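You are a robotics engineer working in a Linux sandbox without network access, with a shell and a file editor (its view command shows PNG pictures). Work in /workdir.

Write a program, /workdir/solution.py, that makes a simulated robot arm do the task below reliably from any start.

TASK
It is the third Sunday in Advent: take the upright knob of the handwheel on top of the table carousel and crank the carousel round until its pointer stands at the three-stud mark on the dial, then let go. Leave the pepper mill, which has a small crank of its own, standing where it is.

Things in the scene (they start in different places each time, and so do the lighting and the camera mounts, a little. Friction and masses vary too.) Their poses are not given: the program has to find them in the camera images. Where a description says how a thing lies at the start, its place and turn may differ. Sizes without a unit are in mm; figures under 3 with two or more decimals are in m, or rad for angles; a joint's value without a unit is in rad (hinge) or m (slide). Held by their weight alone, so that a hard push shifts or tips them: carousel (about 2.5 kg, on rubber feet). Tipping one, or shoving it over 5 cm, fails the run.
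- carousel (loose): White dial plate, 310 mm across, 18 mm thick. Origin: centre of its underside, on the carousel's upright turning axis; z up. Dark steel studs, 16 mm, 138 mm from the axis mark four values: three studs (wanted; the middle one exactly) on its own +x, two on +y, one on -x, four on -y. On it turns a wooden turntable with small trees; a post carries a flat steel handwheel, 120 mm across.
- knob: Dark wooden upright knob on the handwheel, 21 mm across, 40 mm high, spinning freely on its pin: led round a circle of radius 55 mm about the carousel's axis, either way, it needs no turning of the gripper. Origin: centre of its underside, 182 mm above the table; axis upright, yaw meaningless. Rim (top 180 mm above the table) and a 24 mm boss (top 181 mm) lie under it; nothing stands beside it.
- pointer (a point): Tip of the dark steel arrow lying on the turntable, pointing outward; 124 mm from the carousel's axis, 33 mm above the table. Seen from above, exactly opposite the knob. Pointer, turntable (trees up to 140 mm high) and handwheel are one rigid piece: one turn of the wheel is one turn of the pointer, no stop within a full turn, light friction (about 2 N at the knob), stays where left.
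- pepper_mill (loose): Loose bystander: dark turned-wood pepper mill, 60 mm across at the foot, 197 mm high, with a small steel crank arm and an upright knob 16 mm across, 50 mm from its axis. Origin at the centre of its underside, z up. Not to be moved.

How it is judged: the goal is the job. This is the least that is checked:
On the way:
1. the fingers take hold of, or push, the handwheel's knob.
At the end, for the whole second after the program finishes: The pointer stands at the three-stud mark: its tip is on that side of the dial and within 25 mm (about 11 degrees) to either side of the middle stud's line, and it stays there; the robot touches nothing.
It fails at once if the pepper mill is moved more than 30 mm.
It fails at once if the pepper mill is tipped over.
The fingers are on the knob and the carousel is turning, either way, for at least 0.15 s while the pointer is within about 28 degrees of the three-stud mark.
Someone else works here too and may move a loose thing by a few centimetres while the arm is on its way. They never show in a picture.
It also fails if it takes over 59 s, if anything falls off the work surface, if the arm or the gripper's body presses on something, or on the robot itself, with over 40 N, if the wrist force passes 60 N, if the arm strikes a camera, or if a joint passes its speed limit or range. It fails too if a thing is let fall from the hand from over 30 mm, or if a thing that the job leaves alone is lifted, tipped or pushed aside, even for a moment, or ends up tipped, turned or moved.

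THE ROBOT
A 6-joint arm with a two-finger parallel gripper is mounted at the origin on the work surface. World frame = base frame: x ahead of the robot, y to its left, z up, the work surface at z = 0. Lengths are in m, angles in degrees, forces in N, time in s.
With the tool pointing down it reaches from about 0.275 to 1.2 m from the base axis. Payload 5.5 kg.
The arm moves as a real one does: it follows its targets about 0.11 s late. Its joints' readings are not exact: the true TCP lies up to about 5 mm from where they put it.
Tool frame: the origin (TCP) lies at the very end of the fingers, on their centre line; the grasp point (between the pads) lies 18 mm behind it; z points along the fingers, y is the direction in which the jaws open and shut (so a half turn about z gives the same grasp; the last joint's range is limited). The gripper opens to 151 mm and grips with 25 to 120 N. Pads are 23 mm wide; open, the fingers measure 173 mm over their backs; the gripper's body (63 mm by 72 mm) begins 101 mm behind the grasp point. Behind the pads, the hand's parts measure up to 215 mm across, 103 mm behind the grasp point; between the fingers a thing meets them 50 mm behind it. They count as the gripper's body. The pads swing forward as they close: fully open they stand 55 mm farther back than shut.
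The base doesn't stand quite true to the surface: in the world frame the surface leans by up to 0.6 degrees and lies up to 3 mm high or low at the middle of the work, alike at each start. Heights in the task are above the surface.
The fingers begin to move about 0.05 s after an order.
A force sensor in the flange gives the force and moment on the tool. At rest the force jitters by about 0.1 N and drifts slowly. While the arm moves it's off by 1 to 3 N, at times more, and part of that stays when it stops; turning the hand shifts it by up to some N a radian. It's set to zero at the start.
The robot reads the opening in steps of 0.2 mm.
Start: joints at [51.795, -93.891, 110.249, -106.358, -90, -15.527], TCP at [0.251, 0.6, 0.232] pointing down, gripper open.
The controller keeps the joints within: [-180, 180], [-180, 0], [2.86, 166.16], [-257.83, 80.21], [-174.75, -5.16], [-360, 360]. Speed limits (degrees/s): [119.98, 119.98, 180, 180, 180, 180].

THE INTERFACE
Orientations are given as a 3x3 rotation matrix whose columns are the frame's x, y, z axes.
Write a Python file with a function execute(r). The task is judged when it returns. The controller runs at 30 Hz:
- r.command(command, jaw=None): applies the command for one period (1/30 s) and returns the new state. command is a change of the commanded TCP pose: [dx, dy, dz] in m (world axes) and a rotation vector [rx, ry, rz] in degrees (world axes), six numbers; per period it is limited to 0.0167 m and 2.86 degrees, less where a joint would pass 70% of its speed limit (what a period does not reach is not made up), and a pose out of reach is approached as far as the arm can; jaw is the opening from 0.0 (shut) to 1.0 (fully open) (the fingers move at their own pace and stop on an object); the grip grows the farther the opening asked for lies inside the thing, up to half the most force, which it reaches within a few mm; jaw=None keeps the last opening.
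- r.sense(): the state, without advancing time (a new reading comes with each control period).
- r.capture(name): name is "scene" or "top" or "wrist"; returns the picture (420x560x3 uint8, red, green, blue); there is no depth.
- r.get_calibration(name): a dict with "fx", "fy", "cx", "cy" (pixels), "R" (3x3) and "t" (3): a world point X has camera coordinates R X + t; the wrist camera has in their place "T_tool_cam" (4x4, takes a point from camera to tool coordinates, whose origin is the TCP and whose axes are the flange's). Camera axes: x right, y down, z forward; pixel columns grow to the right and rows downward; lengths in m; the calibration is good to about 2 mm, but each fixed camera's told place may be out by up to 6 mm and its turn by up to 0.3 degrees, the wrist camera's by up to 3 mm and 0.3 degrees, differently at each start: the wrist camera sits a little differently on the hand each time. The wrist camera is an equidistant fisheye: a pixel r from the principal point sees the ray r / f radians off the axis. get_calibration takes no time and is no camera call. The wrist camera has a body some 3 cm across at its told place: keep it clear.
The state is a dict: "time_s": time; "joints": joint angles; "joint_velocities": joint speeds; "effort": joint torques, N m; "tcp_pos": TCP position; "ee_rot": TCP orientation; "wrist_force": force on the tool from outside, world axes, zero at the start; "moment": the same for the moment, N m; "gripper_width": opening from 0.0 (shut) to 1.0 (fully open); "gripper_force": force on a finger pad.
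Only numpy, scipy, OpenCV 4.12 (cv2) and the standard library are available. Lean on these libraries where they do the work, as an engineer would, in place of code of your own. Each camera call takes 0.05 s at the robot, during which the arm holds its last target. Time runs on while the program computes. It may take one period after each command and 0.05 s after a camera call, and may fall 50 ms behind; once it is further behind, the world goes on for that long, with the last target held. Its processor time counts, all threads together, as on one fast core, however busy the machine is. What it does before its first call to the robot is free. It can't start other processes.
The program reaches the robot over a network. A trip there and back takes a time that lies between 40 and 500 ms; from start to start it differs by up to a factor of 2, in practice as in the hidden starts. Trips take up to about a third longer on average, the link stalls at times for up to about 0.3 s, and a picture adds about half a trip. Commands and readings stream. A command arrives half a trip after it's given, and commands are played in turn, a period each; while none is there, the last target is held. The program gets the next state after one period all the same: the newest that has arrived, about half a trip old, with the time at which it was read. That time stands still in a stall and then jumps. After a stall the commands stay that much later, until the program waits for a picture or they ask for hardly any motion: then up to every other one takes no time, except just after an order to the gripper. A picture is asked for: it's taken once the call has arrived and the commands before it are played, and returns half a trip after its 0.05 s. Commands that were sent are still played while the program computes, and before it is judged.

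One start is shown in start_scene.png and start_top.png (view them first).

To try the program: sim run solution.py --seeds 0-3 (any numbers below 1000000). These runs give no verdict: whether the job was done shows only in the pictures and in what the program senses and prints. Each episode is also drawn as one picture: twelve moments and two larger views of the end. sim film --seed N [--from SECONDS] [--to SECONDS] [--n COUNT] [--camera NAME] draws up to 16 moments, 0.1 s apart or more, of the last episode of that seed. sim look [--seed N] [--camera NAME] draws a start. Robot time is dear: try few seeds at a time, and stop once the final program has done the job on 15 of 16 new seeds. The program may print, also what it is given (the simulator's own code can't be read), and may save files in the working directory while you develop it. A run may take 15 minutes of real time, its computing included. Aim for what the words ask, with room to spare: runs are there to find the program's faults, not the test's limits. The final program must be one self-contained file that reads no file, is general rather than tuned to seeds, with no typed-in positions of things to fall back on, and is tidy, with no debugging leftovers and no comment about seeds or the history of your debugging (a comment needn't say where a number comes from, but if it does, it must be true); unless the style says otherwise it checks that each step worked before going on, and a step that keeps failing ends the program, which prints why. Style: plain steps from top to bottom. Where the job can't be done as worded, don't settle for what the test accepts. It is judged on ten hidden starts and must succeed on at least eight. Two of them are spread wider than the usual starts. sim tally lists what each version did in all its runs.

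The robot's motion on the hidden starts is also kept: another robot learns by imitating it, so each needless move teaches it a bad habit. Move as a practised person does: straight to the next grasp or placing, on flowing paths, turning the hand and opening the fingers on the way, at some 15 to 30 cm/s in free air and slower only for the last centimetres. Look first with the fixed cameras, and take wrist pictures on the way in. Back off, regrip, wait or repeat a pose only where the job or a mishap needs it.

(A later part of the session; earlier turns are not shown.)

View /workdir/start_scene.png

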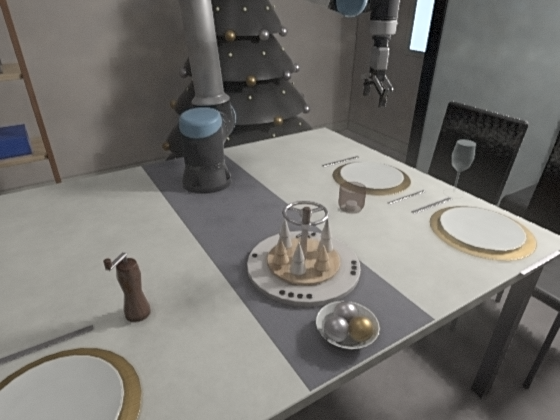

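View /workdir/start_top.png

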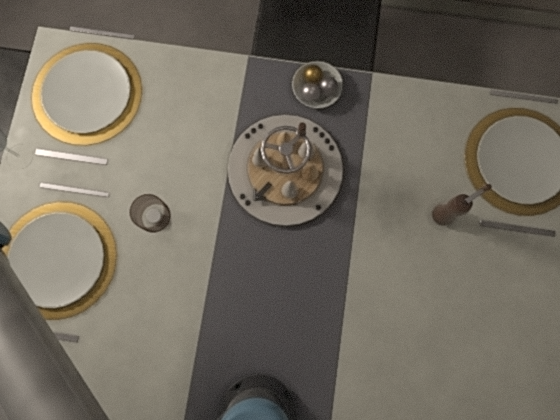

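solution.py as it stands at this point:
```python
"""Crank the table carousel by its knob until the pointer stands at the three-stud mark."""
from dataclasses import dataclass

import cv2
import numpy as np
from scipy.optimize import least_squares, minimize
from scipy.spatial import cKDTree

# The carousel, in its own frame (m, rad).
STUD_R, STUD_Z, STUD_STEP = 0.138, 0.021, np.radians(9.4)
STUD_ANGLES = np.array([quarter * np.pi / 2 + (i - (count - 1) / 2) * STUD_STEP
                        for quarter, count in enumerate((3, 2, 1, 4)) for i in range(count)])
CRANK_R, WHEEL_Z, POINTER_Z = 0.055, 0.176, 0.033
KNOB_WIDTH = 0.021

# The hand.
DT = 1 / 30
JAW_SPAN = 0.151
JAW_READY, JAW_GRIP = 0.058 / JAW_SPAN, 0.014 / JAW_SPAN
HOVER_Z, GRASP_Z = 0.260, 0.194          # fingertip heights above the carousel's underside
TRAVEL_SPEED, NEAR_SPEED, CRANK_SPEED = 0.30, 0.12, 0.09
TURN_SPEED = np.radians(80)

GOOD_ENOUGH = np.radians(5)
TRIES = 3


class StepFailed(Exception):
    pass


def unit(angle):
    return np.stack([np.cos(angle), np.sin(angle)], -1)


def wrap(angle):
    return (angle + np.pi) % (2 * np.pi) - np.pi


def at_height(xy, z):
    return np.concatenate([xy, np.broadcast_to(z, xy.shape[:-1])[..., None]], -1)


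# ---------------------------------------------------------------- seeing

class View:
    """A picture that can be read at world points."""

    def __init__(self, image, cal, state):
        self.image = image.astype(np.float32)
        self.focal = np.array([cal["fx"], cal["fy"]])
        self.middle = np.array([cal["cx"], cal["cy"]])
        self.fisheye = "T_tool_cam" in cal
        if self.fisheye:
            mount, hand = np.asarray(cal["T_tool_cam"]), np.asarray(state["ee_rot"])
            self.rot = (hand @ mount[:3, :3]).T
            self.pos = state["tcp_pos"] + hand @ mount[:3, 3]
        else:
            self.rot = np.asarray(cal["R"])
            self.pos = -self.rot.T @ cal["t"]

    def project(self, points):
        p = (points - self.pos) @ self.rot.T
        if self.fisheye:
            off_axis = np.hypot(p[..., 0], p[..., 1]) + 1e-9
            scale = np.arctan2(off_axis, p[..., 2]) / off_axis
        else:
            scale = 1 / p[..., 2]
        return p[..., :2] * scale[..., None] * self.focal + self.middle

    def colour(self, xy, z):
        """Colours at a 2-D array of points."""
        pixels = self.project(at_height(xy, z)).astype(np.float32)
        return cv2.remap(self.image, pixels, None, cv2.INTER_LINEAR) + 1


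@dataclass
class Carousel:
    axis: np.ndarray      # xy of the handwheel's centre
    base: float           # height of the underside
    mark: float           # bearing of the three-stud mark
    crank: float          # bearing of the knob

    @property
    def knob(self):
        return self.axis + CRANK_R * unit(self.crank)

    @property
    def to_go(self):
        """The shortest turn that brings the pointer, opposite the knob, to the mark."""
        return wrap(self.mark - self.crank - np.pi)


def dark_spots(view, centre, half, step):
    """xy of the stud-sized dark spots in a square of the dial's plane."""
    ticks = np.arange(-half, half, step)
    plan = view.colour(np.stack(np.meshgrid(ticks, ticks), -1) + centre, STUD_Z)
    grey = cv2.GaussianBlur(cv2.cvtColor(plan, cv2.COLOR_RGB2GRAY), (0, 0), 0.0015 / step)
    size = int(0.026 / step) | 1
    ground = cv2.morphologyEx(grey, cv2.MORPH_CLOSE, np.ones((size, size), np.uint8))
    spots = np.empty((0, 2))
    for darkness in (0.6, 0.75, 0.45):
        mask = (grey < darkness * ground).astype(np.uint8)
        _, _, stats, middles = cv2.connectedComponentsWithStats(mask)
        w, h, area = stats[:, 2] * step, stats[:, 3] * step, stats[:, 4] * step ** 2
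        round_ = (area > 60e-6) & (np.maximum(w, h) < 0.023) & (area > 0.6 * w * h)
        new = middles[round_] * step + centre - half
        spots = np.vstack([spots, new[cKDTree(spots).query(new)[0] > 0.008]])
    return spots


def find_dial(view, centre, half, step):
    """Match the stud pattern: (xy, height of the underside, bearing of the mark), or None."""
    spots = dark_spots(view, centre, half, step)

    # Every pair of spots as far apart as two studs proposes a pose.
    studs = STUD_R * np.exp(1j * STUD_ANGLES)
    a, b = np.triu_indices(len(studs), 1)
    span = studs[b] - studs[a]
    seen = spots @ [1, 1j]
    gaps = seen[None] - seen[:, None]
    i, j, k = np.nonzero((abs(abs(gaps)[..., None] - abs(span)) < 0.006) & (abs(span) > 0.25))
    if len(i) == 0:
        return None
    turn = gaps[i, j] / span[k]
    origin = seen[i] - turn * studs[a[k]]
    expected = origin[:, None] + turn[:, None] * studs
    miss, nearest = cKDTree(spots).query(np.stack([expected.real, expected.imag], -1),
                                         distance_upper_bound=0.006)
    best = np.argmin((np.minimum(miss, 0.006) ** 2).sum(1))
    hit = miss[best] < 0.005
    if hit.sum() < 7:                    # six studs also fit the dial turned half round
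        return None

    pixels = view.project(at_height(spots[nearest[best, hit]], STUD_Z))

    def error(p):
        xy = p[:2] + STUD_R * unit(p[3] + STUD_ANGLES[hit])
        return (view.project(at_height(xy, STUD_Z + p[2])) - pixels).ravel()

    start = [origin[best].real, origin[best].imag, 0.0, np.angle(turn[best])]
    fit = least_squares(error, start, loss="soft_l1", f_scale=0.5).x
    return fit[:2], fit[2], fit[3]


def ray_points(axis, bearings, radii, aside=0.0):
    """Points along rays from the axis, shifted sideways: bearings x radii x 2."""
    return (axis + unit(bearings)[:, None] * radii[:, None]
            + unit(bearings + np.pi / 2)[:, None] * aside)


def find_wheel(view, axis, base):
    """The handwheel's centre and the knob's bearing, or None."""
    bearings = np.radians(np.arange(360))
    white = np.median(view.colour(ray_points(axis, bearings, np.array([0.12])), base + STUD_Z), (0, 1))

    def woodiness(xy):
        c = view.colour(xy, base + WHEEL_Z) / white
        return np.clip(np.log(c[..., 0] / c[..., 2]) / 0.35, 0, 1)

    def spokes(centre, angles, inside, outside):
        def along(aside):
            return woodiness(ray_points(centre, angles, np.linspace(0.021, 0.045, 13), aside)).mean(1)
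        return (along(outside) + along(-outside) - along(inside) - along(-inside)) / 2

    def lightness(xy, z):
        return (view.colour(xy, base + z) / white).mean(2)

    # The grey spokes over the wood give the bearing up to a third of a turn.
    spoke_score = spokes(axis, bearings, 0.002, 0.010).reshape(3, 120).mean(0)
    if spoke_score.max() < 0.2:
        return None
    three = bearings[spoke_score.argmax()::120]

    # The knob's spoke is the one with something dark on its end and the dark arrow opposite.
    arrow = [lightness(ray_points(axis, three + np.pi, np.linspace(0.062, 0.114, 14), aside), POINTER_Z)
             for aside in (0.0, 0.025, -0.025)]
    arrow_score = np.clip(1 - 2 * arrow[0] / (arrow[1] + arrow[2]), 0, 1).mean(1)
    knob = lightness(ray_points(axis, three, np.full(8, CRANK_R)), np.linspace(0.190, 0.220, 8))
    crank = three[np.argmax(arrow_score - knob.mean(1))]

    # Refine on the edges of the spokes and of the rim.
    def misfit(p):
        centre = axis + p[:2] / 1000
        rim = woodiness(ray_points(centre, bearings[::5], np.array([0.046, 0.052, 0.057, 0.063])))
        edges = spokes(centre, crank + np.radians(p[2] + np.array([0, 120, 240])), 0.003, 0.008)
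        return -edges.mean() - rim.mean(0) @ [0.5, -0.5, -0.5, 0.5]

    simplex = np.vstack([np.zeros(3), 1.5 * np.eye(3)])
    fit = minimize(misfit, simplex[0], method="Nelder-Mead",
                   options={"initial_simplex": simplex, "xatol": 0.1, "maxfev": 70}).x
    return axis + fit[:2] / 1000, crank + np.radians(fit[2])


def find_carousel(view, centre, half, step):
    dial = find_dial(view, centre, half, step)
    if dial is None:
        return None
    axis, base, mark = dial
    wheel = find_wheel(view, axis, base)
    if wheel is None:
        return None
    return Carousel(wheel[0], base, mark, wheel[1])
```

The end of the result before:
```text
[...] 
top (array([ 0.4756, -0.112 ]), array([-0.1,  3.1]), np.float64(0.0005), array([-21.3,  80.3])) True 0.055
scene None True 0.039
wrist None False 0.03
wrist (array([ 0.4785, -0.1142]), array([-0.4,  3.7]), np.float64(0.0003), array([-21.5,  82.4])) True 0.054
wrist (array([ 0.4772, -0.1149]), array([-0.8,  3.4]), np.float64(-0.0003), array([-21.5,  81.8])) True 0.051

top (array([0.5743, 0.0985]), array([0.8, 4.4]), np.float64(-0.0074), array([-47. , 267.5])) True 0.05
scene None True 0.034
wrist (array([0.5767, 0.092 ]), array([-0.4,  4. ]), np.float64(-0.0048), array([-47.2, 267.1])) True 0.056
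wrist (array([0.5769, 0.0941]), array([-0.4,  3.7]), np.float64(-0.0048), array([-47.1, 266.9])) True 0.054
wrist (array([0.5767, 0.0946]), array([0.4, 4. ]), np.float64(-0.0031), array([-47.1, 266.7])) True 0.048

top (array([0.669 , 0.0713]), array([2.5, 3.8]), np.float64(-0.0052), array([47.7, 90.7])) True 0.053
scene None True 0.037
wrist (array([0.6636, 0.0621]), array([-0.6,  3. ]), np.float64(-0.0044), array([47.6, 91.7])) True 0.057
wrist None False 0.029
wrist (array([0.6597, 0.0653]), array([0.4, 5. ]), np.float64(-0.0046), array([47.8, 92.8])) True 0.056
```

```bash
cd /workdir; python3 - <<'E'
s=open('solution.py').read()
s=s.replace('''    base: float           # height of the underside
''','''    lean: np.ndarray      # sideways run of the turning axis per unit of height
    base: float           # height of the underside
''')
s=s.replace('''        return self.axis + CRANK_R * unit(self.crank)
''','''        return self.axis + CRANK_R * unit(self.crank)

    def fingertips(self, crank, height):
        """The TCP position on the knob's axis, with the knob at the given bearing."""
        arm = CRANK_R * unit(crank)
        xy = self.axis + arm + self.lean * (height - WHEEL_Z)
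        return np.array([*xy, self.base + height - self.lean @ arm])
''').replace('''    @property
    def knob(self):
        return self.axis + CRANK_R * unit(self.crank)

''','')
s=s.replace('''    return Carousel(wheel[0], base, mark, wheel[1])
''','''    hub, crank = wheel
    return Carousel(hub, (hub - axis) / (WHEEL_Z - STUD_Z), base, mark, crank)


def look(r, camera, centre, half, step):
    """Find the carousel in a square of the given half width, at the given resolution."""
    for _ in range(TRIES):
        image = r.capture(camera)
        found = find_carousel(View(image, r.get_calibration(camera), r.sense()), centre, half, step)
        if found is not None:
            return found
    raise StepFailed(f"the {camera} camera does not show the dial and its handwheel")


# ---------------------------------------------------------------- moving

def progress(length, speed, ramp):
    """Shares 0..1 of a move, one per period: smooth ramps of `ramp` seconds about a steady speed."""
    steady = max(length / speed, ramp)
    t = np.arange(0.5, np.ceil((steady + ramp) / DT)) * DT
    rise = np.clip(np.minimum(t, t[-1] + DT / 2 - t) / ramp, 0, 1)
    travelled = np.cumsum(np.sin(rise * np.pi / 2) ** 2)
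    return travelled / travelled[-1]


class Hand:
    """The downward-pointing hand and its commanded pose."""

    def __init__(self, r):
        self.r = r
        self.state = r.sense()
        self.pos = np.array(self.state["tcp_pos"])
        self.yaw = np.arctan2(self.state["ee_rot"][1][0], self.state["ee_rot"][0][0])

    @property
    def force(self):
        return np.asarray(self.state["wrist_force"])

    @property
    def opening(self):
        return self.state["gripper_width"] * JAW_SPAN

    def step(self, pos, turn=0.0, jaw=None):
        self.state = self.r.command([*(pos - self.pos), 0.0, 0.0, np.degrees(turn)], jaw)
        self.pos, self.yaw = pos, self.yaw + turn

    def glide(self, via, goal, speed, yaw=None, jaw=None, max_push=np.inf):
        """Move along a curve bent towards `via`. False if something pushes the hand upward."""
        t = np.linspace(0, 1, 60)[:, None]
        curve = (1 - t) ** 2 * self.pos + 2 * t * (1 - t) * via + t ** 2 * goal
        along = np.r_[0, np.cumsum(np.linalg.norm(np.diff(curve, axis=0), axis=1))]
        turn = 0.0 if yaw is None else wrap(yaw - self.yaw)
        length = max(along[-1], abs(turn) / TURN_SPEED * speed)
        shares = progress(length, speed, np.clip(np.sqrt(length), 0.3, 0.6))
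        rest = self.force
        for share, gain in zip(shares, np.diff(shares, prepend=0)):
            self.step(np.array([np.interp(share * along[-1], along, c) for c in curve.T]), turn * gain, jaw)
            if (self.force - rest)[2] > max_push:
                return False
        return True

    def wait(self, done, timeout, jaw=None):
        for _ in range(round(timeout / DT)):
            self.step(self.pos, jaw=jaw)
            if done():
                return True
        return False

    def settle(self):
        for _ in range(3):
            self.step(self.pos)


# ---------------------------------------------------------------- the steps

def hover_and_look(hand, carousel):
    """Go over the knob, wrist camera towards the wheel, and measure the carousel from there."""
    for _ in range(TRIES):
        goal = carousel.fingertips(carousel.crank, HOVER_Z)
        via = (hand.pos + goal) / 2
        via[2] = goal[2] + 0.15 * np.linalg.norm(goal - hand.pos)
        hand.glide(via, goal, TRAVEL_SPEED, yaw=carousel.crank + np.pi, jaw=JAW_READY)
        hand.settle()
        carousel = look(hand.r, "wrist", carousel.axis, 0.24, 0.001)
        if np.linalg.norm(carousel.fingertips(carousel.crank, HOVER_Z) - goal) < 0.02:
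            return carousel
    raise StepFailed("the carousel does not stay in one place")


def take_knob(hand, carousel):
    """Lower the fingers round the knob and close them. True if they hold it."""
    goal = carousel.fingertips(carousel.crank, GRASP_Z)
    via = np.array([*goal[:2], hand.pos[2] - 0.005])
    if not hand.glide(via, goal, NEAR_SPEED, max_push=10):
        return False
    hand.wait(lambda: hand.state["gripper_force"] > 10, 2.0, JAW_GRIP)
    return hand.state["gripper_force"] > 10 and abs(hand.opening - KNOB_WIDTH) < 0.005


def crank_round(hand, carousel):
    """Lead the knob round to the mark."""
    for share in progress(abs(carousel.to_go) * CRANK_R, CRANK_SPEED, 0.4):
        hand.step(carousel.fingertips(carousel.crank + share * carousel.to_go, GRASP_Z))
        if np.linalg.norm(hand.force) > 30:
            break
    hand.settle()


def let_go(hand, carousel):
    """Open the fingers and withdraw to where the wrist camera sees the whole dial."""
    if not hand.wait(lambda: hand.opening > KNOB_WIDTH + 0.008, 2.0, JAW_READY):
        raise StepFailed("the fingers do not open")
    goal = carousel.fingertips(hand.yaw + np.pi, HOVER_Z + 0.02)
    hand.glide(np.array([*hand.pos[:2], goal[2] + 0.02]), goal, 0.2)
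    hand.settle()


def execute(r):
    hand = Hand(r)
    try:
        carousel = look(r, "top", np.array([0.6, 0.0]), 0.5, 0.002)
        for _ in range(TRIES):
            carousel = hover_and_look(hand, carousel)
            if take_knob(hand, carousel):
                crank_round(hand, carousel)
            let_go(hand, carousel)
            carousel = look(r, "wrist", carousel.axis, 0.24, 0.001)
            print(f"pointer {np.degrees(carousel.to_go):+.1f} degrees from the three-stud mark")
            if abs(carousel.to_go) < GOOD_ENOUGH:
                return
        raise StepFailed("the pointer does not come to the mark")
    except StepFailed as why:
        print("stopped:", why)
''')
open('solution.py','w').write(s)
E
cat > wrap.txt <<'E'

import pickle
_ex,_look=execute,look
def look(r,cam,*a):
    c=_look(r,cam,*a); print(cam,"t=%.2f"%r.sense()["time_s"],(c.axis*1000).round(1),(c.lean*1000).round(0),round(c.base*1000,1),np.degrees([c.mark,c.crank,c.to_go]).round(1)); return c
class Rec:
    def __init__(s,r): s.r=r;s.log=[];s.pics=[];s.p=np.array(r.sense()["tcp_pos"])
    def command(s,c,jaw=None):
        st=s.r.command(c,jaw); s.p=s.p+c[:3]; s.log.append((s.p,jaw,st)); return st
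    def sense(s): return s.r.sense()
    def get_calibration(s,n): return s.r.get_calibration(n)
    def capture(s,n):
        im=s.r.capture(n); s.pics.append((n,im,s.r.get_calibration(n),s.r.sense())); return im
def execute(r):
    R=Rec(r)
    try: _ex(R)
    finally:
        n="data/r_%d.pkl"%(R.pics[0][2]["t"][1]*1e6); print(n); pickle.dump((R.pics,R.log),open(n,"wb"))
E
cat > pl.py <<'E'
import pickle,sys,numpy as np
np.set_printoptions(suppress=True,linewidth=200)
for f in sys.argv[1:]:
    P,L=pickle.load(open(f,'rb')); print(f)
    i0=next(i for i,l in enumerate(L) if l[1] is not None and l[1]<.2)
    for p,j,s in L[i0-9:i0+135:3]: print("%.2f"%s['time_s'],(p*1000).round(1),(s['tcp_pos']*1000).round(1),s['wrist_force'].round(1),round(s['gripper_width']*151,1),round(s['gripper_force'],1))
E
cat solution.py wrap.txt > dev.py; sim run dev.py --seeds 6-8; python3 pl.py data/r_*
```

```text
seed 6: ran (10.02 s, 0.17 s of it while the program computed)
  peaks (forces smoothed over 0.04 s; joint_speed as a share of its limit): {'wrist_N': 11.31, 'joint_speed': 0.34}
  printed:
    top t=0.31 [ 475.6 -112. ] [-1. 20.] 0.5 [-21.3  80.3  78.4]
    wrist t=3.95 [ 477.1 -115.5] [-7. 24.] -1.0 [-21.8  81.8  76.4]
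    wrist t=8.62 [ 477.5 -114.5] [-5. 23.] 0.0 [-21.7 158.7  -0.3]
    pointer -0.3 degrees from the three-stud mark
    data/r_523358.pkl
seed 7: ran (15.57 s, 0.27 s of it while the program computed)
  peaks (forces smoothed over 0.04 s; joint_speed as a share of its limit): {'wrist_N': 40.41, 'joint_speed': 0.47}
  printed:
    top t=0.23 [574.3  98.5] [ 5. 28.] -7.4 [ -47.   267.5 -134.6]
    wrist t=3.52 [576.9  91.9] [-2. 26.] -4.9 [ -47.2  267.1 -134.4]
    wrist t=7.97 [576.9  91.8] [-3. 25.] -4.7 [-47.2 173.9 -41.1]
    pointer -41.1 degrees from the three-stud mark
    wrist t=10.17 [576.2  93.6] [-0. 24.] -3.9 [-47.4 173.8 -41.2]
    wrist t=14.20 [575.7  93.1] [-1. 25.] -4.5 [-47.3 131.7   0.9]
    pointer +0.9 degrees from the three-stud mark
    data/r_513850.pkl
seed 8: ran (9.32 s, 0.2 s of it while the program computed)
  peaks (forces smoothed over 0.04 s; joint_speed as a share of its limit): {'wrist_N': 10.16, 'joint_speed': 0.32}
  printed:
    top t=0.23 [470.8  86.9] [ 4. 24.] -2.6 [ 49.5 126.8 102.7]
    wrist t=3.13 [471.5  84.3] [ 1. 20.] -1.9 [ 49. 127. 102.]
    wrist t=7.97 [471.3  85. ] [-0. 23.] -3.8 [ 49.3 228.6   0.7]
    pointer +0.7 degrees from the three-stud mark
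    data/r_518103.pkl
seed 6 drawn, picture: /workdir/pics/film_13_6.png
seed 7 drawn, picture: /workdir/pics/film_13_7.png
seed 8 drawn, picture: /workdir/pics/film_13_8.png
3 run
data/r_513850.pkl
4.11 [574.1  37.6 204. ] [573.7  39.4 233.5] [-1.  -0.1 -0.3] 58.0 0.0
4.21 [574.1  37.4 194.7] [574.   38.4 223.2] [-1.1 -0.1 -0.1] 58.0 0.0
4.28 [574.1  37.4 190.8] [574.1  37.9 214.8] [-0.5  0.7  0.2] 58.0 0.0
4.40 [574.1  37.4 190.5] [574.1  37.5 201.8] [-0.3  0.1 -0.5] 58.0 0.0
4.50 [574.1  37.4 190.5] [573.9  37.5 193.9] [-1.   1.  -1.1] 58.0 0.0
4.61 [574.1  37.4 190.5] [573.9  37.5 190.8] [-1.1  1.2 -0.4] 56.4 0.0
4.71 [574.1  37.4 190.5] [574.   37.4 190.5] [-0.7  1.   0.4] 40.9 0.0
4.81 [574.1  37.4 190.5] [574.1  37.4 190.5] [-0.8  1.2  0.4] 25.0 0.0
4.91 [574.   37.4 190.5] [574.6  37.4 191.1] [-0.6  1.6  6.2] 17.3 60.1
5.01 [572.2  37.6 190.5] [574.6  37.4 191.1] [-0.7  1.6  6.2] 17.3 60.1
5.08 [567.1  38.2 190.5] [574.6  37.4 191.1] [-0.5  1.7  6.2] 17.3 60.1
5.21 [559.4  40.2 190.4] [574.   37.4 191.1] [1.6 1.5 4.9] 17.3 60.1
5.30 [551.2  43.7 190.3] [571.5  37.6 191.1] [1.9 0.2 4.6] 17.3 60.1
5.41 [543.6  48.6 190.2] [565.2  38.6 191.1] [ 2.4 -1.6  4.9] 17.3 60.1
5.51 [536.9  54.6 190. ] [557.4  41.  191.1] [ 0.4 -3.   7. ] 17.3 60.1
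5.61 [531.3  61.6 189.8] [549.4  44.7 191.1] [-0.9 -5.2  7. ] 17.3 60.3
5.70 [526.9  69.4 189.6] [542.7  49.3 191. ] [-2.9 -7.2  9.5] 17.3 60.7
5.81 [523.8  77.9 189.4] [535.7  56.  190.9] [-7.2 -8.5 14.3] 17.3 61.3
5.91 [522.1  86.7 189.1] [530.4  63.1 190.8] [-11.2  -8.9  18.7] 17.3 61.9
6.01 [522.   95.7 188.9] [526.3  71.1 190.7] [-15.   -8.2  24.3] 17.3 62.6
6.11 [522.2  98.7 188.8] [523.6  79.8 190.6] [-19.3  -6.8  28.4] 17.3 63.2
6.21 [522.2  98.7 188.8] [522.3  88.9 190.4] [-22.9  -2.8  33.1] 17.3 63.8
6.31 [522.2  98.7 188.8] [522.2  96.6 190.3] [-21.9   2.7  33.6] 17.3 64.0
6.41 [522.2  98.7 188.8] [522.2  98.5 189.8] [-0.9  0.7 -0.3] 23.7 0.0
6.51 [522.2  98.7 188.9] [522.2  98.7 189. ] [-0.9  0.6  0.4] 39.6 0.0
6.61 [522.2  98.7 191.3] [522.2  98.7 188.9] [-0.6  0.6  0.9] 55.8 0.0
6.68 [522.4  98.5 200.8] [522.2  98.7 188.8] [-0.6  0.6  0.4] 58.0 0.0
6.82 [523.3  97.4 217.5] [522.1  98.7 189.7] [-0.4  0.5 -0.4] 58.0 0.0
6.91 [525.9  94.5 236.9] [522.   98.6 194.2] [-0.9  0.9 -1.5] 58.0 0.0
6.99 [530.8  88.9 255.3] [522.2  98.3 203.6] [-1.2  0.5 -1. ] 58.0 0.0
7.11 [539.3  79.3 270.3] [524.   96.5 223.6] [-1.   1.6 -0.4] 58.0 0.0
7.20 [551.2  65.8 278.4] [527.2  93.2 241.1] [-1.5  0.9  0.4] 58.0 0.0
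7.31 [563.3  52.1 279.4] [533.8  85.8 260.1] [-1.1  1.7  1.2] 58.0 0.0
7.41 [571.2  43.1 277.6] [543.6  74.9 273. ] [-1.9  1.2  1.1] 58.0 0.0
7.51 [574.1  39.8 276.6] [555.6  61.3 278.8] [-1.3  0.3  1.1] 58.0 0.0
7.61 [574.3  39.6 276.5] [566.   49.3 278.8] [0.1 0.6 0.5] 58.0 0.0
8.01 [574.3  39.6 276.5] [574.3  39.6 276.5] [-1.   1.   0.2] 58.0 0.0
8.10 [574.1  39.9 276.4] [574.3  39.6 276.5] [-0.7  1.1 -0.1] 58.0 0.0
8.20 [573.1  41.  276.1] [574.3  39.6 276.5] [-0.8  1.1  0. ] 58.0 0.0
8.31 [571.   43.4 275.3] [574.2  39.8 276.5] [-0.8  0.6  0.1] 58.0 0.0
8.41 [567.7  47.2 274.2] [573.7  40.4 276.3] [-1.1  1.3  0.1] 58.0 0.0
8.51 [563.6  51.9 272.6] [572.2  42.  275.8] [-0.5  0.6  0.5] 58.0 0.0
8.61 [559.2  57.  270.9] [569.7  44.9 274.9] [-0.2  0.4  0.4] 58.0 0.0
8.71 [554.7  62.1 269.2] [566.1  49.1 273.6] [ 0.9 -0.5 -1. ] 58.0 0.0
8.80 [550.2  67.3 267.4] [562.2  53.5 272.1] [-0.2 -1.   0.2] 58.0 0.0
8.90 [545.8  72.4 265.6] [557.8  58.6 270.4] [ 0.3 -0.9  0.2] 58.0 0.0
8.98 [541.3  77.5 263.7] [554.   62.9 268.9] [ 1.1 -0.2  0.2] 58.0 0.0
9.10 [536.9  82.6 261.8] [549.   68.6 266.9] [ 1.1 -1.6 -1.4] 58.0 0.0
data/r_518103.pkl
3.75 [438.4 128.7 204.8] [438.5 129.4 232. ] [ 1.5 11.3  0.5] 58.0 0.0
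3.85 [438.4 128.6 195.4] [438.3 129.  220.7] [ 2.  11.2 -1. ] 58.0 0.0
3.94 [438.4 128.6 191.5] [438.5 128.8 211.5] [ 1.9 11.6 -0.1] 58.0 0.0
4.05 [438.4 128.6 191.2] [438.4 128.6 200.2] [ 0.9 12.8 -0.1] 58.0 0.0
4.15 [438.4 128.6 191.2] [438.2 128.6 193.4] [ 0.8 11.7 -0.8] 58.0 0.0
4.24 [438.4 128.6 191.2] [438.2 128.6 191.5] [ 0.9 11.8 -0.4] 55.3 0.0
4.34 [438.4 128.6 191.2] [438.3 128.6 191.2] [ 1.4 12.2 -0. ] 39.6 0.0
4.45 [438.4 128.6 191.2] [438.4 128.6 191.2] [ 1.3 12.1  0.2] 22.4 0.0
4.55 [438.3 128.5 191.2] [438.8 128.7 191.8] [-1.  14.5  8.1] 17.3 60.0
4.65 [436.9 127.4 191.3] [438.8 128.7 191.8] [-1.  14.4  8. ] 17.3 60.0
4.74 [433.1 124.1 191.3] [438.7 128.7 191.8] [-0.3 14.8  7.5] 17.3 60.0
4.84 [427.9 118.2 191.4] [438.2 128.3 191.8] [ 1.4 16.4  6.7] 17.3 60.0
4.94 [423.1 110.7 191.6] [435.7 126.3 191.8] [ 0.6 17.5  7. ] 17.3 59.9
5.05 [419.5 102.6 191.8] [430.9 121.5 191.9] [-0.9 17.5  7.3] 17.3 60.0
5.14 [417.3  94.  191.9] [426.2 115.5 191.9] [-2.  17.   7.4] 17.3 60.0
5.24 [416.5  85.1 192.1] [421.8 107.8 192. ] [-2.7 17.   7.3] 17.3 60.0
5.33 [417.2  76.3 192.3] [418.9 100.1 192.1] [-4.5 16.2  7. ] 17.3 60.0
5.45 [419.2  67.6 192.4] [416.9  89.9 192.3] [-4.2 15.2  6.7] 17.3 60.1
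5.53 [422.7  59.4 192.6] [416.7  82.5 192.3] [-5.  13.9  5.7] 17.3 60.0
5.63 [427.3  52.  192.7] [417.7  73.6 192.5] [-4.5 13.2  6.2] 17.3 59.9
5.75 [431.9  46.5 192.8] [420.7  63.7 192.5] [-4.5 12.4  3.2] 17.3 60.0
5.85 [434.7  43.8 192.9] [424.6  55.8 192.6] [-3.8 11.5  3.1] 17.3 60.1
5.92 [435.4  43.2 192.9] [428.1  50.8 192.7] [-2.7 11.1  1.5] 17.3 60.2
6.03 [435.4  43.2 192.9] [432.2  46.  192.7] [-1.4 10.5  0.2] 17.3 60.2
6.14 [435.4  43.2 192.9] [434.6  43.6 192.7] [-0.8 11.1 -0. ] 17.3 60.3
6.25 [435.4  43.2 192.9] [435.1  43.2 192.8] [-1.3 11.4  0.4] 17.3 60.3
6.33 [435.4  43.2 192.9] [435.   43.3 192.4] [ 1.2 12.8 -0.1] 23.5 0.0
6.45 [435.4  43.2 193.2] [435.4  43.2 192.9] [ 1.  12.2  0.2] 42.3 0.0
6.53 [435.4  43.2 197.5] [435.4  43.2 192.9] [ 0.8 11.9  0.1] 55.5 0.0
6.63 [435.4  43.8 209.3] [435.4  43.2 192.9] [ 1.1 11.8 -0.2] 58.0 0.0
6.75 [435.5  46.1 227.1] [435.2  43.3 195.1] [ 1.3 12.2 -1.2] 58.0 0.0
6.85 [435.7  51.7 246. ] [435.1  43.6 203. ] [ 0.2 11.5 -1.5] 58.0 0.0
6.94 [436.1  61.9 262.8] [435.3  44.8 216.3] [ 0.5 11.7 -0. ] 58.0 0.0
7.03 [436.7  77.4 274.8] [435.6  47.6 231.5] [ 1.6 12.1 -0.5] 58.0 0.0
7.15 [437.4  96.3 280. ] [436.1  56.6 254.2] [ 0.9 10.9  1.2] 58.0 0.0
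7.24 [438.1 114.3 279.9] [436.7  68.1 267.7] [ 0.8 10.3  0.3] 58.0 0.0
7.35 [438.5 125.9 278.2] [437.5  86.5 277.5] [ 0.7 11.4 -0.1] 58.0 0.0
7.44 [438.7 130.1 277.3] [438.1 103.5 280.1] [ 0.1 12.2  0.3] 58.0 0.0
7.55 [438.7 130.4 277.2] [438.4 119.8 279.1] [ 1.2 13.1  0.5] 58.0 0.0
data/r_523358.pkl
4.59 [484.9 -60.6 205. ] [484.9 -59.4 241.2] [ -3.4 -10.4   1.2] 58.0 0.0
4.69 [484.9 -60.6 195.9] [485.  -60.  230.7] [ -3.4 -10.1   1. ] 58.0 0.0
4.77 [484.9 -60.6 192.1] [484.9 -60.3 222.3] [ -2.8 -10.6   0.7] 58.0 0.0
4.89 [484.9 -60.6 191.8] [484.9 -60.5 208.1] [-2.4 -9.7 -0.2] 58.0 0.0
4.95 [484.9 -60.6 191.8] [484.8 -60.6 202. ] [-3.2 -9.6 -0.3] 58.0 0.0
5.08 [484.9 -60.6 191.8] [484.7 -60.5 193.6] [ -2.9 -10.1  -0.8] 58.0 0.0
5.15 [484.9 -60.6 191.8] [484.7 -60.5 192.1] [-2.9 -9.7 -0.7] 51.6 0.0
5.28 [484.9 -60.6 191.8] [484.8 -60.6 191.7] [ -3.2 -10.    0.1] 30.3 0.0
5.38 [484.9 -60.6 191.8] [485.2 -60.7 192.2] [-0.7 -6.8 14.4] 17.5 60.1
5.47 [483.9 -60.5 191.8] [485.5 -60.8 192.5] [-2.2 -8.1  7.3] 17.3 60.2
5.58 [480.1 -60.1 191.7] [485.5 -60.8 192.5] [-2.1 -8.2  7.2] 17.3 60.2
5.69 [473.  -60.2 191.7] [485.4 -60.8 192.5] [-1.8 -8.3  7.1] 17.3 60.2
5.78 [464.5 -61.5 191.7] [484.9 -60.7 192.5] [-1.1 -8.6  6.8] 17.3 60.2
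5.88 [456.1 -64.2 191.7] [482.  -60.4 192.4] [ 0.5 -8.   6.3] 17.3 60.2
5.99 [448.3 -68.2 191.7] [475.5 -60.4 192.4] [-0.1 -6.8  7.4] 17.3 60.2
6.08 [441.1 -73.3 191.8] [468.2 -61.2 192.5] [-1.1 -7.9  9.5] 17.3 60.4
6.18 [435.  -79.6 191.9] [459.8 -63.5 192.5] [-1.5 -7.7  8.5] 17.3 60.4
6.26 [430.1 -86.4 192. ] [453.7 -66.  192.5] [-1.3 -7.2  9.1] 17.3 60.5
6.39 [427.2 -91.7 192.1] [443.8 -72.2 192.6] [-1.4 -7.6  8.5] 17.3 60.5
6.47 [426.1 -94.2 192.2] [438.4 -77.1 192.7] [-1.3 -7.7  7.7] 17.3 60.5
6.59 [425.9 -94.6 192.2] [432.4 -84.4 192.8] [-1.1 -9.2  6.9] 17.3 60.4
6.68 [425.9 -94.6 192.2] [429.2 -89.7 192.9] [-0.1 -9.5  6.3] 17.3 60.3
6.75 [425.9 -94.6 192.2] [427.8 -92.4 192.9] [ 0.2 -9.5  5.5] 17.3 60.2
6.89 [425.9 -94.6 192.2] [426.8 -94.8 193. ] [  1.4 -10.1   5.1] 17.3 60.2
6.97 [425.9 -94.6 192.2] [426.5 -94.8 192.7] [  0.2 -10.3  -4.3] 21.2 1.7
7.08 [425.9 -94.6 192.2] [425.9 -94.6 192.2] [-3.3 -9.8  0.2] 38.3 0.0
7.17 [425.9 -94.6 194.8] [425.9 -94.6 192.2] [-3.3 -9.8  0.5] 53.1 0.0
7.28 [426.1 -94.5 204.4] [425.9 -94.6 192.2] [-3.  -9.7  0.2] 58.0 0.0
7.39 [427.3 -93.8 221. ] [425.9 -94.6 192.4] [-3.1 -9.6 -0.1] 58.0 0.0
7.49 [430.2 -92.  239.9] [425.8 -94.4 195.4] [ -2.7 -10.3  -1.6] 58.0 0.0
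7.55 [436.  -88.5 257.8] [425.8 -94.3 200. ] [ -3.4 -10.3  -2. ] 58.0 0.0
7.68 [446.3 -82.4 272.7] [427.2 -93.7 219.4] [-2.8 -9.8 -1. ] 58.0 0.0
7.78 [461.2 -73.5 280.3] [429.9 -92.6 236. ] [ -3.7 -10.    0.5] 58.0 0.0
7.88 [475.5 -64.9 280.4] [433.6 -90.  250.4] [ -3.9 -10.6   0.6] 58.0 0.0
7.97 [483.6 -60.1 278.5] [440.3 -86.2 263.9] [ -4.3 -11.4   0.8] 58.0 0.0
8.09 [485.7 -58.8 277.8] [456.4 -76.9 277.9] [ -3.4 -11.2   1.3] 58.0 0.0
8.18 [485.7 -58.8 277.8] [469.6 -68.9 280.5] [-2.4 -9.5  1.1] 58.0 0.0
```

```bash
cd /workdir; python3 - <<'E'
s=open('solution.py').read()
def rep(a,b):
    global s
    assert a in s,a
    s=s.replace(a,b)
rep("import dataclass","import dataclass, replace")
rep("0.014 / JAW_SPAN","0.0175 / JAW_SPAN")
rep('''TURN_SPEED = np.radians(80)
''','''TURN_SPEED = np.radians(80)
GIVE, FORCE_NOISE, FORCE_LIMIT = 0.0002, 2.0, 22.0    # m/s per N, N, N
''')
rep('''def find_dial(view, centre, half, step):
    """Match the stud pattern: (xy, height of the underside, bearing of the mark), or None."""
    spots = dark_spots(view, centre, half, step)
''','''def find_dial(view, before):
    """Match the stud pattern: (xy, height of the underside, bearing of the mark), or None."""
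    if before is None:
        spots = dark_spots(view, np.array([REACH / 2, 0.0]), REACH / 2, 0.002)
    else:
        spots = dark_spots(view, before.axis, 0.26, 0.001)
''')
rep("DT = 1 / 30\n","DT = 1 / 30\nREACH = 1.2\n")
rep('''    i, j, k = np.nonzero((abs(abs(gaps)[..., None] - abs(span)) < 0.006) & (abs(span) > 0.25))
''','''    fits = (abs(abs(gaps)[..., None] - abs(span)) < 0.006) & (abs(span) > 0.15)
    if before is not None:
        fits &= abs(np.angle(gaps[..., None] / span / np.exp(1j * before.mark))) < np.pi / 3
    i, j, k = np.nonzero(fits)
''')
rep('''    if hit.sum() < 7:                    # six studs also fit the dial turned half round
''','''    if hit.sum() < (7 if before is None else 5):    # six studs also fit the dial turned half round
''')
a=s.index("def find_carousel"); b=s.index("# ---------------------------------------------------------------- moving")
s=s[:a]+'''def picture(r, camera):
    image = r.capture(camera)
    return View(image, r.get_calibration(camera), r.sense())


def look(r, camera, before=None):
    """Measure the carousel, searching the whole table or round where it was seen before."""
    for _ in range(TRIES):
        view = picture(r, camera)
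        dial = find_dial(view, before)
        if dial is None:
            continue
        foot, base, mark = dial
        wheel = find_wheel(view, foot, base)
        if wheel is not None:
            hub, crank = wheel
            return Carousel(hub, (hub - foot) / (WHEEL_Z - STUD_Z), base, mark, crank)
    raise StepFailed(f"the {camera} camera does not show the dial and its handwheel")


'''+s[b:]
rep('''look(hand.r, "wrist", carousel.axis, 0.24, 0.001)''','''look(hand.r, "wrist", carousel)''')
rep('''look(r, "wrist", carousel.axis, 0.24, 0.001)''','''look(r, "wrist", carousel)''')
rep('''look(r, "top", np.array([0.6, 0.0]), 0.5, 0.002)''','''look(r, "top")''')
rep("- goal) < 0.02:","- goal) < 0.055:")
a=s.index("def take_knob"); b=s.index("def let_go")
s=s[:a]+'''def take_knob(hand, carousel):
    """Lower the fingers round the knob and close them. True if they hold it."""
    goal = carousel.fingertips(carousel.crank, GRASP_Z)
    via = np.array([*goal[:2], hand.pos[2] - 0.005])
    if not hand.glide(via, goal, NEAR_SPEED, yaw=carousel.crank + np.pi, max_push=10):
        return False
    hand.tare()
    hand.wait(lambda: hand.gripping, 2.0, JAW_GRIP)
    return hand.gripping


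def crank_round(hand, carousel):
    """Lead the knob round to the mark; stop early if it binds or slips out."""
    # Closing the fingers turns the wheel a little, so the circle is laid out from its new bearing.
    wheel = find_wheel(picture(hand.r, "wrist"), carousel.axis, carousel.base)
    if wheel is not None and abs(wrap(wheel[1] - carousel.crank)) < np.radians(15):
        carousel = replace(carousel, crank=wheel[1])
    shift = hand.pos - carousel.fingertips(carousel.crank, GRASP_Z)

    for share in progress(abs(carousel.to_go) * CRANK_R, CRANK_SPEED, 0.4):
        crank = carousel.crank + share * carousel.to_go
        # Give way across the circle and vertically, so that the carousel is not dragged.
        across = np.array([[*unit(crank), 0.0], [0.0, 0.0, 1.0]])
        load = across @ hand.force
        shift += GIVE * DT * (load - np.clip(load, -FORCE_NOISE, FORCE_NOISE)) @ across
        hand.step(carousel.fingertips(crank, GRASP_Z) + shift)
        if np.linalg.norm(hand.force) > FORCE_LIMIT or hand.opening < KNOB_WIDTH / 2:
            break
    hand.settle()


'''+s[b:]
rep('''        return np.asarray(self.state["wrist_force"])
''','''        return self.state["wrist_force"] - self.zero
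''')
rep('''        self.pos = np.array(self.state["tcp_pos"])
''','''        self.zero = np.zeros(3)
        self.pos = np.array(self.state["tcp_pos"])
''')
rep('''    def step(self''','''    @property
    def gripping(self):
        return self.state["gripper_force"] > 5 and abs(self.opening - KNOB_WIDTH) < 0.005

    def tare(self):
        self.zero = np.array(self.state["wrist_force"])

    def step(self''')
rep("or hand.opening < KNOB_WIDTH / 2:","or not hand.gripping:")
open('solution.py','w').write(s)
w=open('wrap.txt').read()
w+='''
_fw=find_wheel
def find_wheel(*a):
    w=_fw(*a); print("   wheel",w and ((w[0]*1000).round(1),np.degrees(w[1]).round(1))); return w
'''
open('wrap.txt','w').write(w)
E
cat > pl.py <<'E'
import pickle,sys,numpy as np
np.set_printoptions(suppress=True,linewidth=200)
for f in sys.argv[1:]:
    P,L=pickle.load(open(f,'rb')); print(f)
    i0=next(i for i,l in enumerate(L) if l[1] is not None and l[1]<.2); F0=L[i0][2]['wrist_force']
    i1=next(i for i,l in enumerate(L) if i>i0 and l[1] is not None and l[1]>.2)
    for p,j,s in L[i0+9:i1+9:5]: print("%.2f"%s['time_s'],(s['tcp_pos']*1000).round(1),(s['wrist_force']-F0).round(1),round(s['gripper_width']*151,1),round(s['gripper_force'],1))
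E
mkdir -p old; mv data/r_* old; cat solution.py wrap.txt > dev.py; sim run dev.py --seeds 7,9,10; python3 pl.py data/r_*
```

```text
seed 7: ran (10.4 s, 0.17 s of it while the program computed)
  peaks (forces smoothed over 0.04 s; joint_speed as a share of its limit): {'wrist_N': 12.61, 'joint_speed': 0.28}
  printed:
       wheel (array([574.3,  98.5]), np.float64(267.5))
    top t=0.23 [574.3  98.5] [ 5. 28.] -7.4 [ -47.   267.5 -134.6]
       wheel (array([576.9,  91.9]), np.float64(267.2))
    wrist t=3.52 [576.9  91.9] [-2. 25.] -4.9 [ -47.2  267.2 -134.4]
       wheel (array([576.2,  92.6]), np.float64(268.3))
       wheel (array([576.8,  91.7]), np.float64(133.5))
    wrist t=9.01 [576.8  91.7] [-2. 24.] -5.1 [-47.3 133.5  -0.8]
    pointer -0.8 degrees from the three-stud mark
    data/r_513850.pkl
seed 9: ran (10.65 s, 0.12 s of it while the program computed)
  peaks (forces smoothed over 0.04 s; joint_speed as a share of its limit): {'wrist_N': 9.81, 'joint_speed': 0.28}
  printed:
       wheel (array([669. ,  71.3]), np.float64(90.7))
    top t=0.28 [669.   71.3] [16. 25.] -5.2 [ 47.7  90.7 137. ]
       wheel (array([660.,  63.]), np.float64(92.0))
    wrist t=3.53 [660.  63.] [-1. 28.] -4.5 [ 47.4  92.  135.4]
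       wheel (array([659.7,  63.6]), np.float64(93.1))
       wheel (array([660.4,  63.7]), np.float64(226.3))
    wrist t=9.27 [660.4  63.7] [ 1. 30.] -4.5 [ 47.5 226.3   1.3]
    pointer +1.3 degrees from the three-stud mark
    data/r_528514.pkl
seed 10: ran (12.55 s, 0.2 s of it while the program computed)
  peaks (forces smoothed over 0.04 s; joint_speed as a share of its limit): {'wrist_N': 20.48, 'joint_speed': 0.3}
  printed:
       wheel (array([ 602.6, -111.8]), np.float64(299.9))
    top t=0.36 [ 602.6 -111.8] [ 7. 13.] -6.1 [-60.5 299.9 179.6]
       wheel (array([ 602.5, -118.7]), np.float64(299.9))
    wrist t=4.42 [ 602.5 -118.7] [ 4. 27.] -5.7 [-60.4 299.9 179.7]
       wheel (array([ 602.2, -117.8]), np.float64(299.1))
       wheel (array([ 602.3, -118.6]), np.float64(121.0))
    wrist t=11.13 [ 602.3 -118.6] [ 3. 23.] -5.3 [-60.4 121.   -1.4]
    pointer -1.4 degrees from the three-stud mark
    data/r_497403.pkl
seed 7 drawn, picture: /workdir/pics/film_16_7.png
seed 9 drawn, picture: /workdir/pics/film_16_9.png
seed 10 drawn, picture: /workdir/pics/film_16_10.png
3 run
data/r_497403.pkl
5.54 [ 630.1 -165.7  205.4] [-0.9  0.1 -1.5] 58.0 0.0
5.80 [ 629.8 -165.8  189.6] [-1.   0.1 -1.2] 50.2 0.0
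5.96 [ 630.  -165.9  189.4] [-0.6  0.4 -1.1] 25.0 0.0
6.65 [ 630.3 -165.9  190. ] [-2.   2.8  5.7] 18.8 40.1
6.83 [ 630.3 -165.9  190. ] [-1.9  2.9  5.5] 18.8 40.1
6.94 [ 629.9 -166.1  190. ] [0.5 2.9 3.7] 18.6 39.9
7.12 [ 623.7 -168.8  190.1] [2.1 1.6 1.2] 18.6 39.7
7.30 [ 612.1 -171.9  190.2] [ 1.9  0.1 -0.6] 18.6 39.6
7.49 [ 595.2 -171.9  190.2] [ 1.7  0.9 -0.3] 18.6 39.6
7.65 [ 581.8 -168.   190.2] [ 2.7  0.5 -0.6] 18.6 39.6
7.83 [ 568.7 -159.9  190.1] [2.6 0.6 0.5] 18.6 39.7
7.98 [ 559.2 -149.8  190. ] [ 2.4 -1.6  1.4] 18.6 39.8
8.15 [ 552.4 -137.   189.9] [ 0.6 -0.6  3.9] 18.6 40.1
8.31 [ 549.3 -123.5  189.7] [-2.5 -2.6  9.3] 18.6 40.5
8.49 [ 550.1 -107.4  189.5] [-6.8 -1.4 13.6] 18.6 41.4
8.64 [554.2 -94.6 189.3] [-10.3   1.7  17.9] 18.6 41.8
8.82 [562.7 -81.5 189.1] [-8.6  4.3 15.8] 18.6 41.8
8.99 [572.3 -72.6 189.1] [-4.7  3.7 11.2] 18.6 41.1
9.14 [575.9 -70.1 189.2] [-1.8  0.2  5. ] 18.6 40.3
data/r_513850.pkl
4.72 [574.   37.4 190.5] [-0.2  0.9  0.4] 40.9 0.0
5.19 [574.4  37.4 190.9] [-0.5  1.2  5. ] 18.6 37.8
5.36 [574.4  37.4 190.9] [-0.5  1.3  4.6] 18.6 37.8
5.53 [573.4  37.4 191. ] [2.2 1.6 2.2] 18.6 37.6
5.69 [566.2  38.3 191. ] [3.3 0.1 0.9] 18.6 37.6
5.86 [553.7  42.3 190.9] [1.9 0.1 3.1] 18.6 37.6
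6.03 [541.6  49.8 190.9] [ 1.7 -1.1  4.3] 18.6 37.8
6.19 [531.7  60.4 190.7] [ 0.  -2.1  6.6] 18.6 38.2
6.36 [524.9  73.3 190.6] [-2.3 -2.1 10.3] 18.6 38.5
6.53 [521.7  88.4 190.4] [-4.2 -2.2 12. ] 18.6 38.8
6.67 [522.2 101.  190.3] [-4.4 -1.5 12. ] 18.6 38.8
6.86 [526.9 116.3 190.1] [-2.8 -1.   9.2] 18.6 38.5
7.00 [532.7 125.8 190.1] [-2.4 -0.1  6.8] 18.6 38.2
7.19 [538.1 132.1 190.1] [-0.8 -0.2  4.9] 18.6 37.9
7.36 [538.4 132.6 189.9] [-1.   0.6 -1. ] 22.4 0.0
data/r_528514.pkl
4.78 [657.9 118.5 187.9] [ 0.3 -0.9  0.4] 47.6 0.0
4.93 [658.1 118.5 188. ] [8.7 0.2 3.9] 22.4 4.1
5.45 [658.5 118.4 188.5] [ 0.3 -0.4  5.1] 18.6 39.0
5.62 [658.4 118.4 188.5] [ 1.6 -0.5  4.3] 18.6 38.9
5.79 [655.9 118.2 188.5] [3.1 0.2 2.8] 18.6 38.8
5.94 [647.1 116.5 188.6] [2.6 1.2 2.3] 18.6 38.8
6.12 [632.5 110.2 188.7] [2.6 0.2 0.9] 18.6 38.7
6.29 [620.9 100.6 188.9] [ 2.6  0.2 -1.1] 18.6 38.5
6.46 [612.3  88.4 189. ] [ 4.4  0.  -3.7] 18.6 38.3
6.62 [607.7  75.5 189.2] [ 5.9  1.1 -7. ] 18.6 38.1
6.75 [606.3  64.1 189.4] [ 5.7  1.8 -8.5] 18.6 38.0
6.94 [608.7  47.4 189.5] [ 2.2  1.8 -6.3] 18.6 38.2
7.12 [615.1  33.5 189.7] [-1.   0.7 -5.1] 18.6 38.4
7.29 [621.8  25.1 189.7] [-0.8 -0.5 -4. ] 18.6 38.5
7.45 [623.5  23.4 189.7] [-1.5  0.  -3. ] 18.6 38.6
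```

```bash
cd /workdir; sed -i 's/0.30, 0.12, 0.09/0.30, 0.12, 0.075/; s/0.0002, 2.0, 22.0/0.0002, 2.0, 28.0/; s/0.0175 \/ JAW/0.018 \/ JAW/' solution.py; mv data/r_* old; cat solution.py wrap.txt | sed 's/np.degrees(w\[1\]).round(1)/float(np.degrees(w[1]).round(1))/' > dev.py; sim run dev.py --seeds 11-16 | grep -v drawn; ls pics
```

```text
seed 11: ran (10.68 s, 0.18 s of it while the program computed)
  peaks (forces smoothed over 0.04 s; joint_speed as a share of its limit): {'wrist_N': 12.25, 'joint_speed': 0.33}
  printed:
       wheel (array([546.8,  -1.3]), 200.1)
    top t=0.28 [546.8  -1.3] [ 9. 20.] -4.1 [ -80.8  200.1 -101. ]
       wheel (array([553. , -10.1]), 199.4)
    wrist t=3.66 [553.  -10.1] [ 2. 26.] -4.6 [ -81.3  199.4 -100.7]
       wheel (array([552.3,  -9.2]), 202.6)
       wheel (array([552.4, -10.6]), 99.5)
    wrist t=9.22 [552.4 -10.6] [ 2. 26.] -4.7 [-81.3  99.5  -0.8]
    pointer -0.8 degrees from the three-stud mark
    data/r_514233.pkl
seed 12: ran (10.9 s, 0.17 s of it while the program computed)
  peaks (forces smoothed over 0.04 s; joint_speed as a share of its limit): {'wrist_N': 10.35, 'joint_speed': 0.31}
  printed:
       wheel (array([446. , 217.7]), 268.5)
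    top t=0.30 [446.  217.7] [ 9. 14.] -6.7 [ -55.3  268.5 -143.8]
       wheel (array([447.3, 211.2]), 269.7)
    wrist t=3.16 [447.3 211.2] [ 7. 19.] -4.6 [ -55.3  269.7 -145.1]
       wheel (array([447. , 211.2]), 271.5)
       wheel (array([447.2, 210.5]), 125.1)
    wrist t=9.51 [447.2 210.5] [ 6. 17.] -4.7 [-55.4 125.1  -0.5]
    pointer -0.5 degrees from the three-stud mark
    data/r_516390.pkl
seed 13: ran (10.12 s, 0.19 s of it while the program computed)
  peaks (forces smoothed over 0.04 s; joint_speed as a share of its limit): {'wrist_N': 10.16, 'joint_speed': 0.31}; upsets: ['carousel was moved 32 mm at 2.9 s']
  printed:
       wheel (array([529.5, 103.6]), 224.0)
    top t=0.27 [529.5 103.6] [ 4. 23.] -2.0 [-41. 224. -85.]
       wheel (array([511.8,  66.2]), 224.5)
    wrist t=3.33 [511.8  66.2] [-6. 19.] -3.0 [-41.3 224.5 -85.7]
       wheel (array([511. ,  66.6]), 228.1)
       wheel (array([511.8,  65.4]), 138.9)
    wrist t=8.73 [511.8  65.4] [-3. 20.] -3.6 [-41.3 138.9  -0.2]
    pointer -0.2 degrees from the three-stud mark
    data/r_514732.pkl
seed 14: ran (11.66 s, 0.19 s of it while the program computed)
  peaks (forces smoothed over 0.04 s; joint_speed as a share of its limit): {'wrist_N': 7.01, 'joint_speed': 0.32}
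  printed:
       wheel (array([500.8, -88.3]), 89.9)
    top t=0.34 [500.8 -88.3] [13. 22.] -0.1 [ 62.2  89.9 152.3]
       wheel (array([502.4, -98.3]), 89.8)
    wrist t=3.81 [502.4 -98.3] [ 1. 26.] -2.4 [ 61.6  89.8 151.9]
       wheel (array([501.8, -97.8]), 89.7)
       wheel (array([502.3, -98.1]), 241.1)
    wrist t=10.27 [502.3 -98.1] [ 0. 25.] -3.0 [ 61.6 241.1   0.6]
    pointer +0.6 degrees from the three-stud mark
    data/r_497911.pkl
seed 15: ran (11.41 s, 0.12 s of it while the program computed)
  peaks (forces smoothed over 0.04 s; joint_speed as a share of its limit): {'wrist_N': 8.0, 'joint_speed': 0.28}
  printed:
       wheel (array([650.9, 172.7]), 294.7)
    top t=0.28 [650.9 172.7] [16. 17.] -8.6 [-78.1 294.7 167.2]
       wheel (array([650.4, 162.3]), 295.2)
    wrist t=3.43 [650.4 162.3] [ 2. 23.] -4.4 [-78.5 295.2 166.3]
       wheel (array([650. , 162.9]), 294.2)
       wheel (array([650.4, 161.3]), 102.0)
    wrist t=10.03 [650.4 161.3] [ 1. 23.] -5.2 [-78.5 102.   -0.5]
    pointer -0.5 degrees from the three-stud mark
    data/r_504946.pkl
seed 16: ran (11.59 s, 0.16 s of it while the program computed)
  peaks (forces smoothed over 0.04 s; joint_speed as a share of its limit): {'wrist_N': 7.6, 'joint_speed': 0.45}; upsets: ['carousel was moved 20 mm at 3.3 s']
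  printed:
       wheel (array([549.1,  24.3]), 359.5)
    top t=0.31 [549.1  24.3] [19. 21.] -4.1 [-26.2 359.5 154.3]
       wheel (array([573.7,  20.1]), 357.9)
    wrist t=3.72 [573.7  20.1] [ 2. 21.] -4.0 [-26.2 357.9 155.9]
       wheel (array([572.7,  21. ]), 358.1)
       wheel (array([574.4,  20.4]), 153.3)
    wrist t=10.16 [574.4  20.4] [ 3. 19.] -3.8 [-26.3 153.3   0.4]
    pointer +0.4 degrees from the three-stud mark
    data/r_524967.pkl
6 run
film_10_6.png
film_10_7.png
film_10_8.png
film_10_9.png
film_13_6.png
film_13_7.png
film_13_8.png
film_16_10.png
film_16_7.png
film_16_9.png
film_22_11.png
film_22_12.png
film_22_13.png
film_22_14.png
film_22_15.png
film_22_16.png
```

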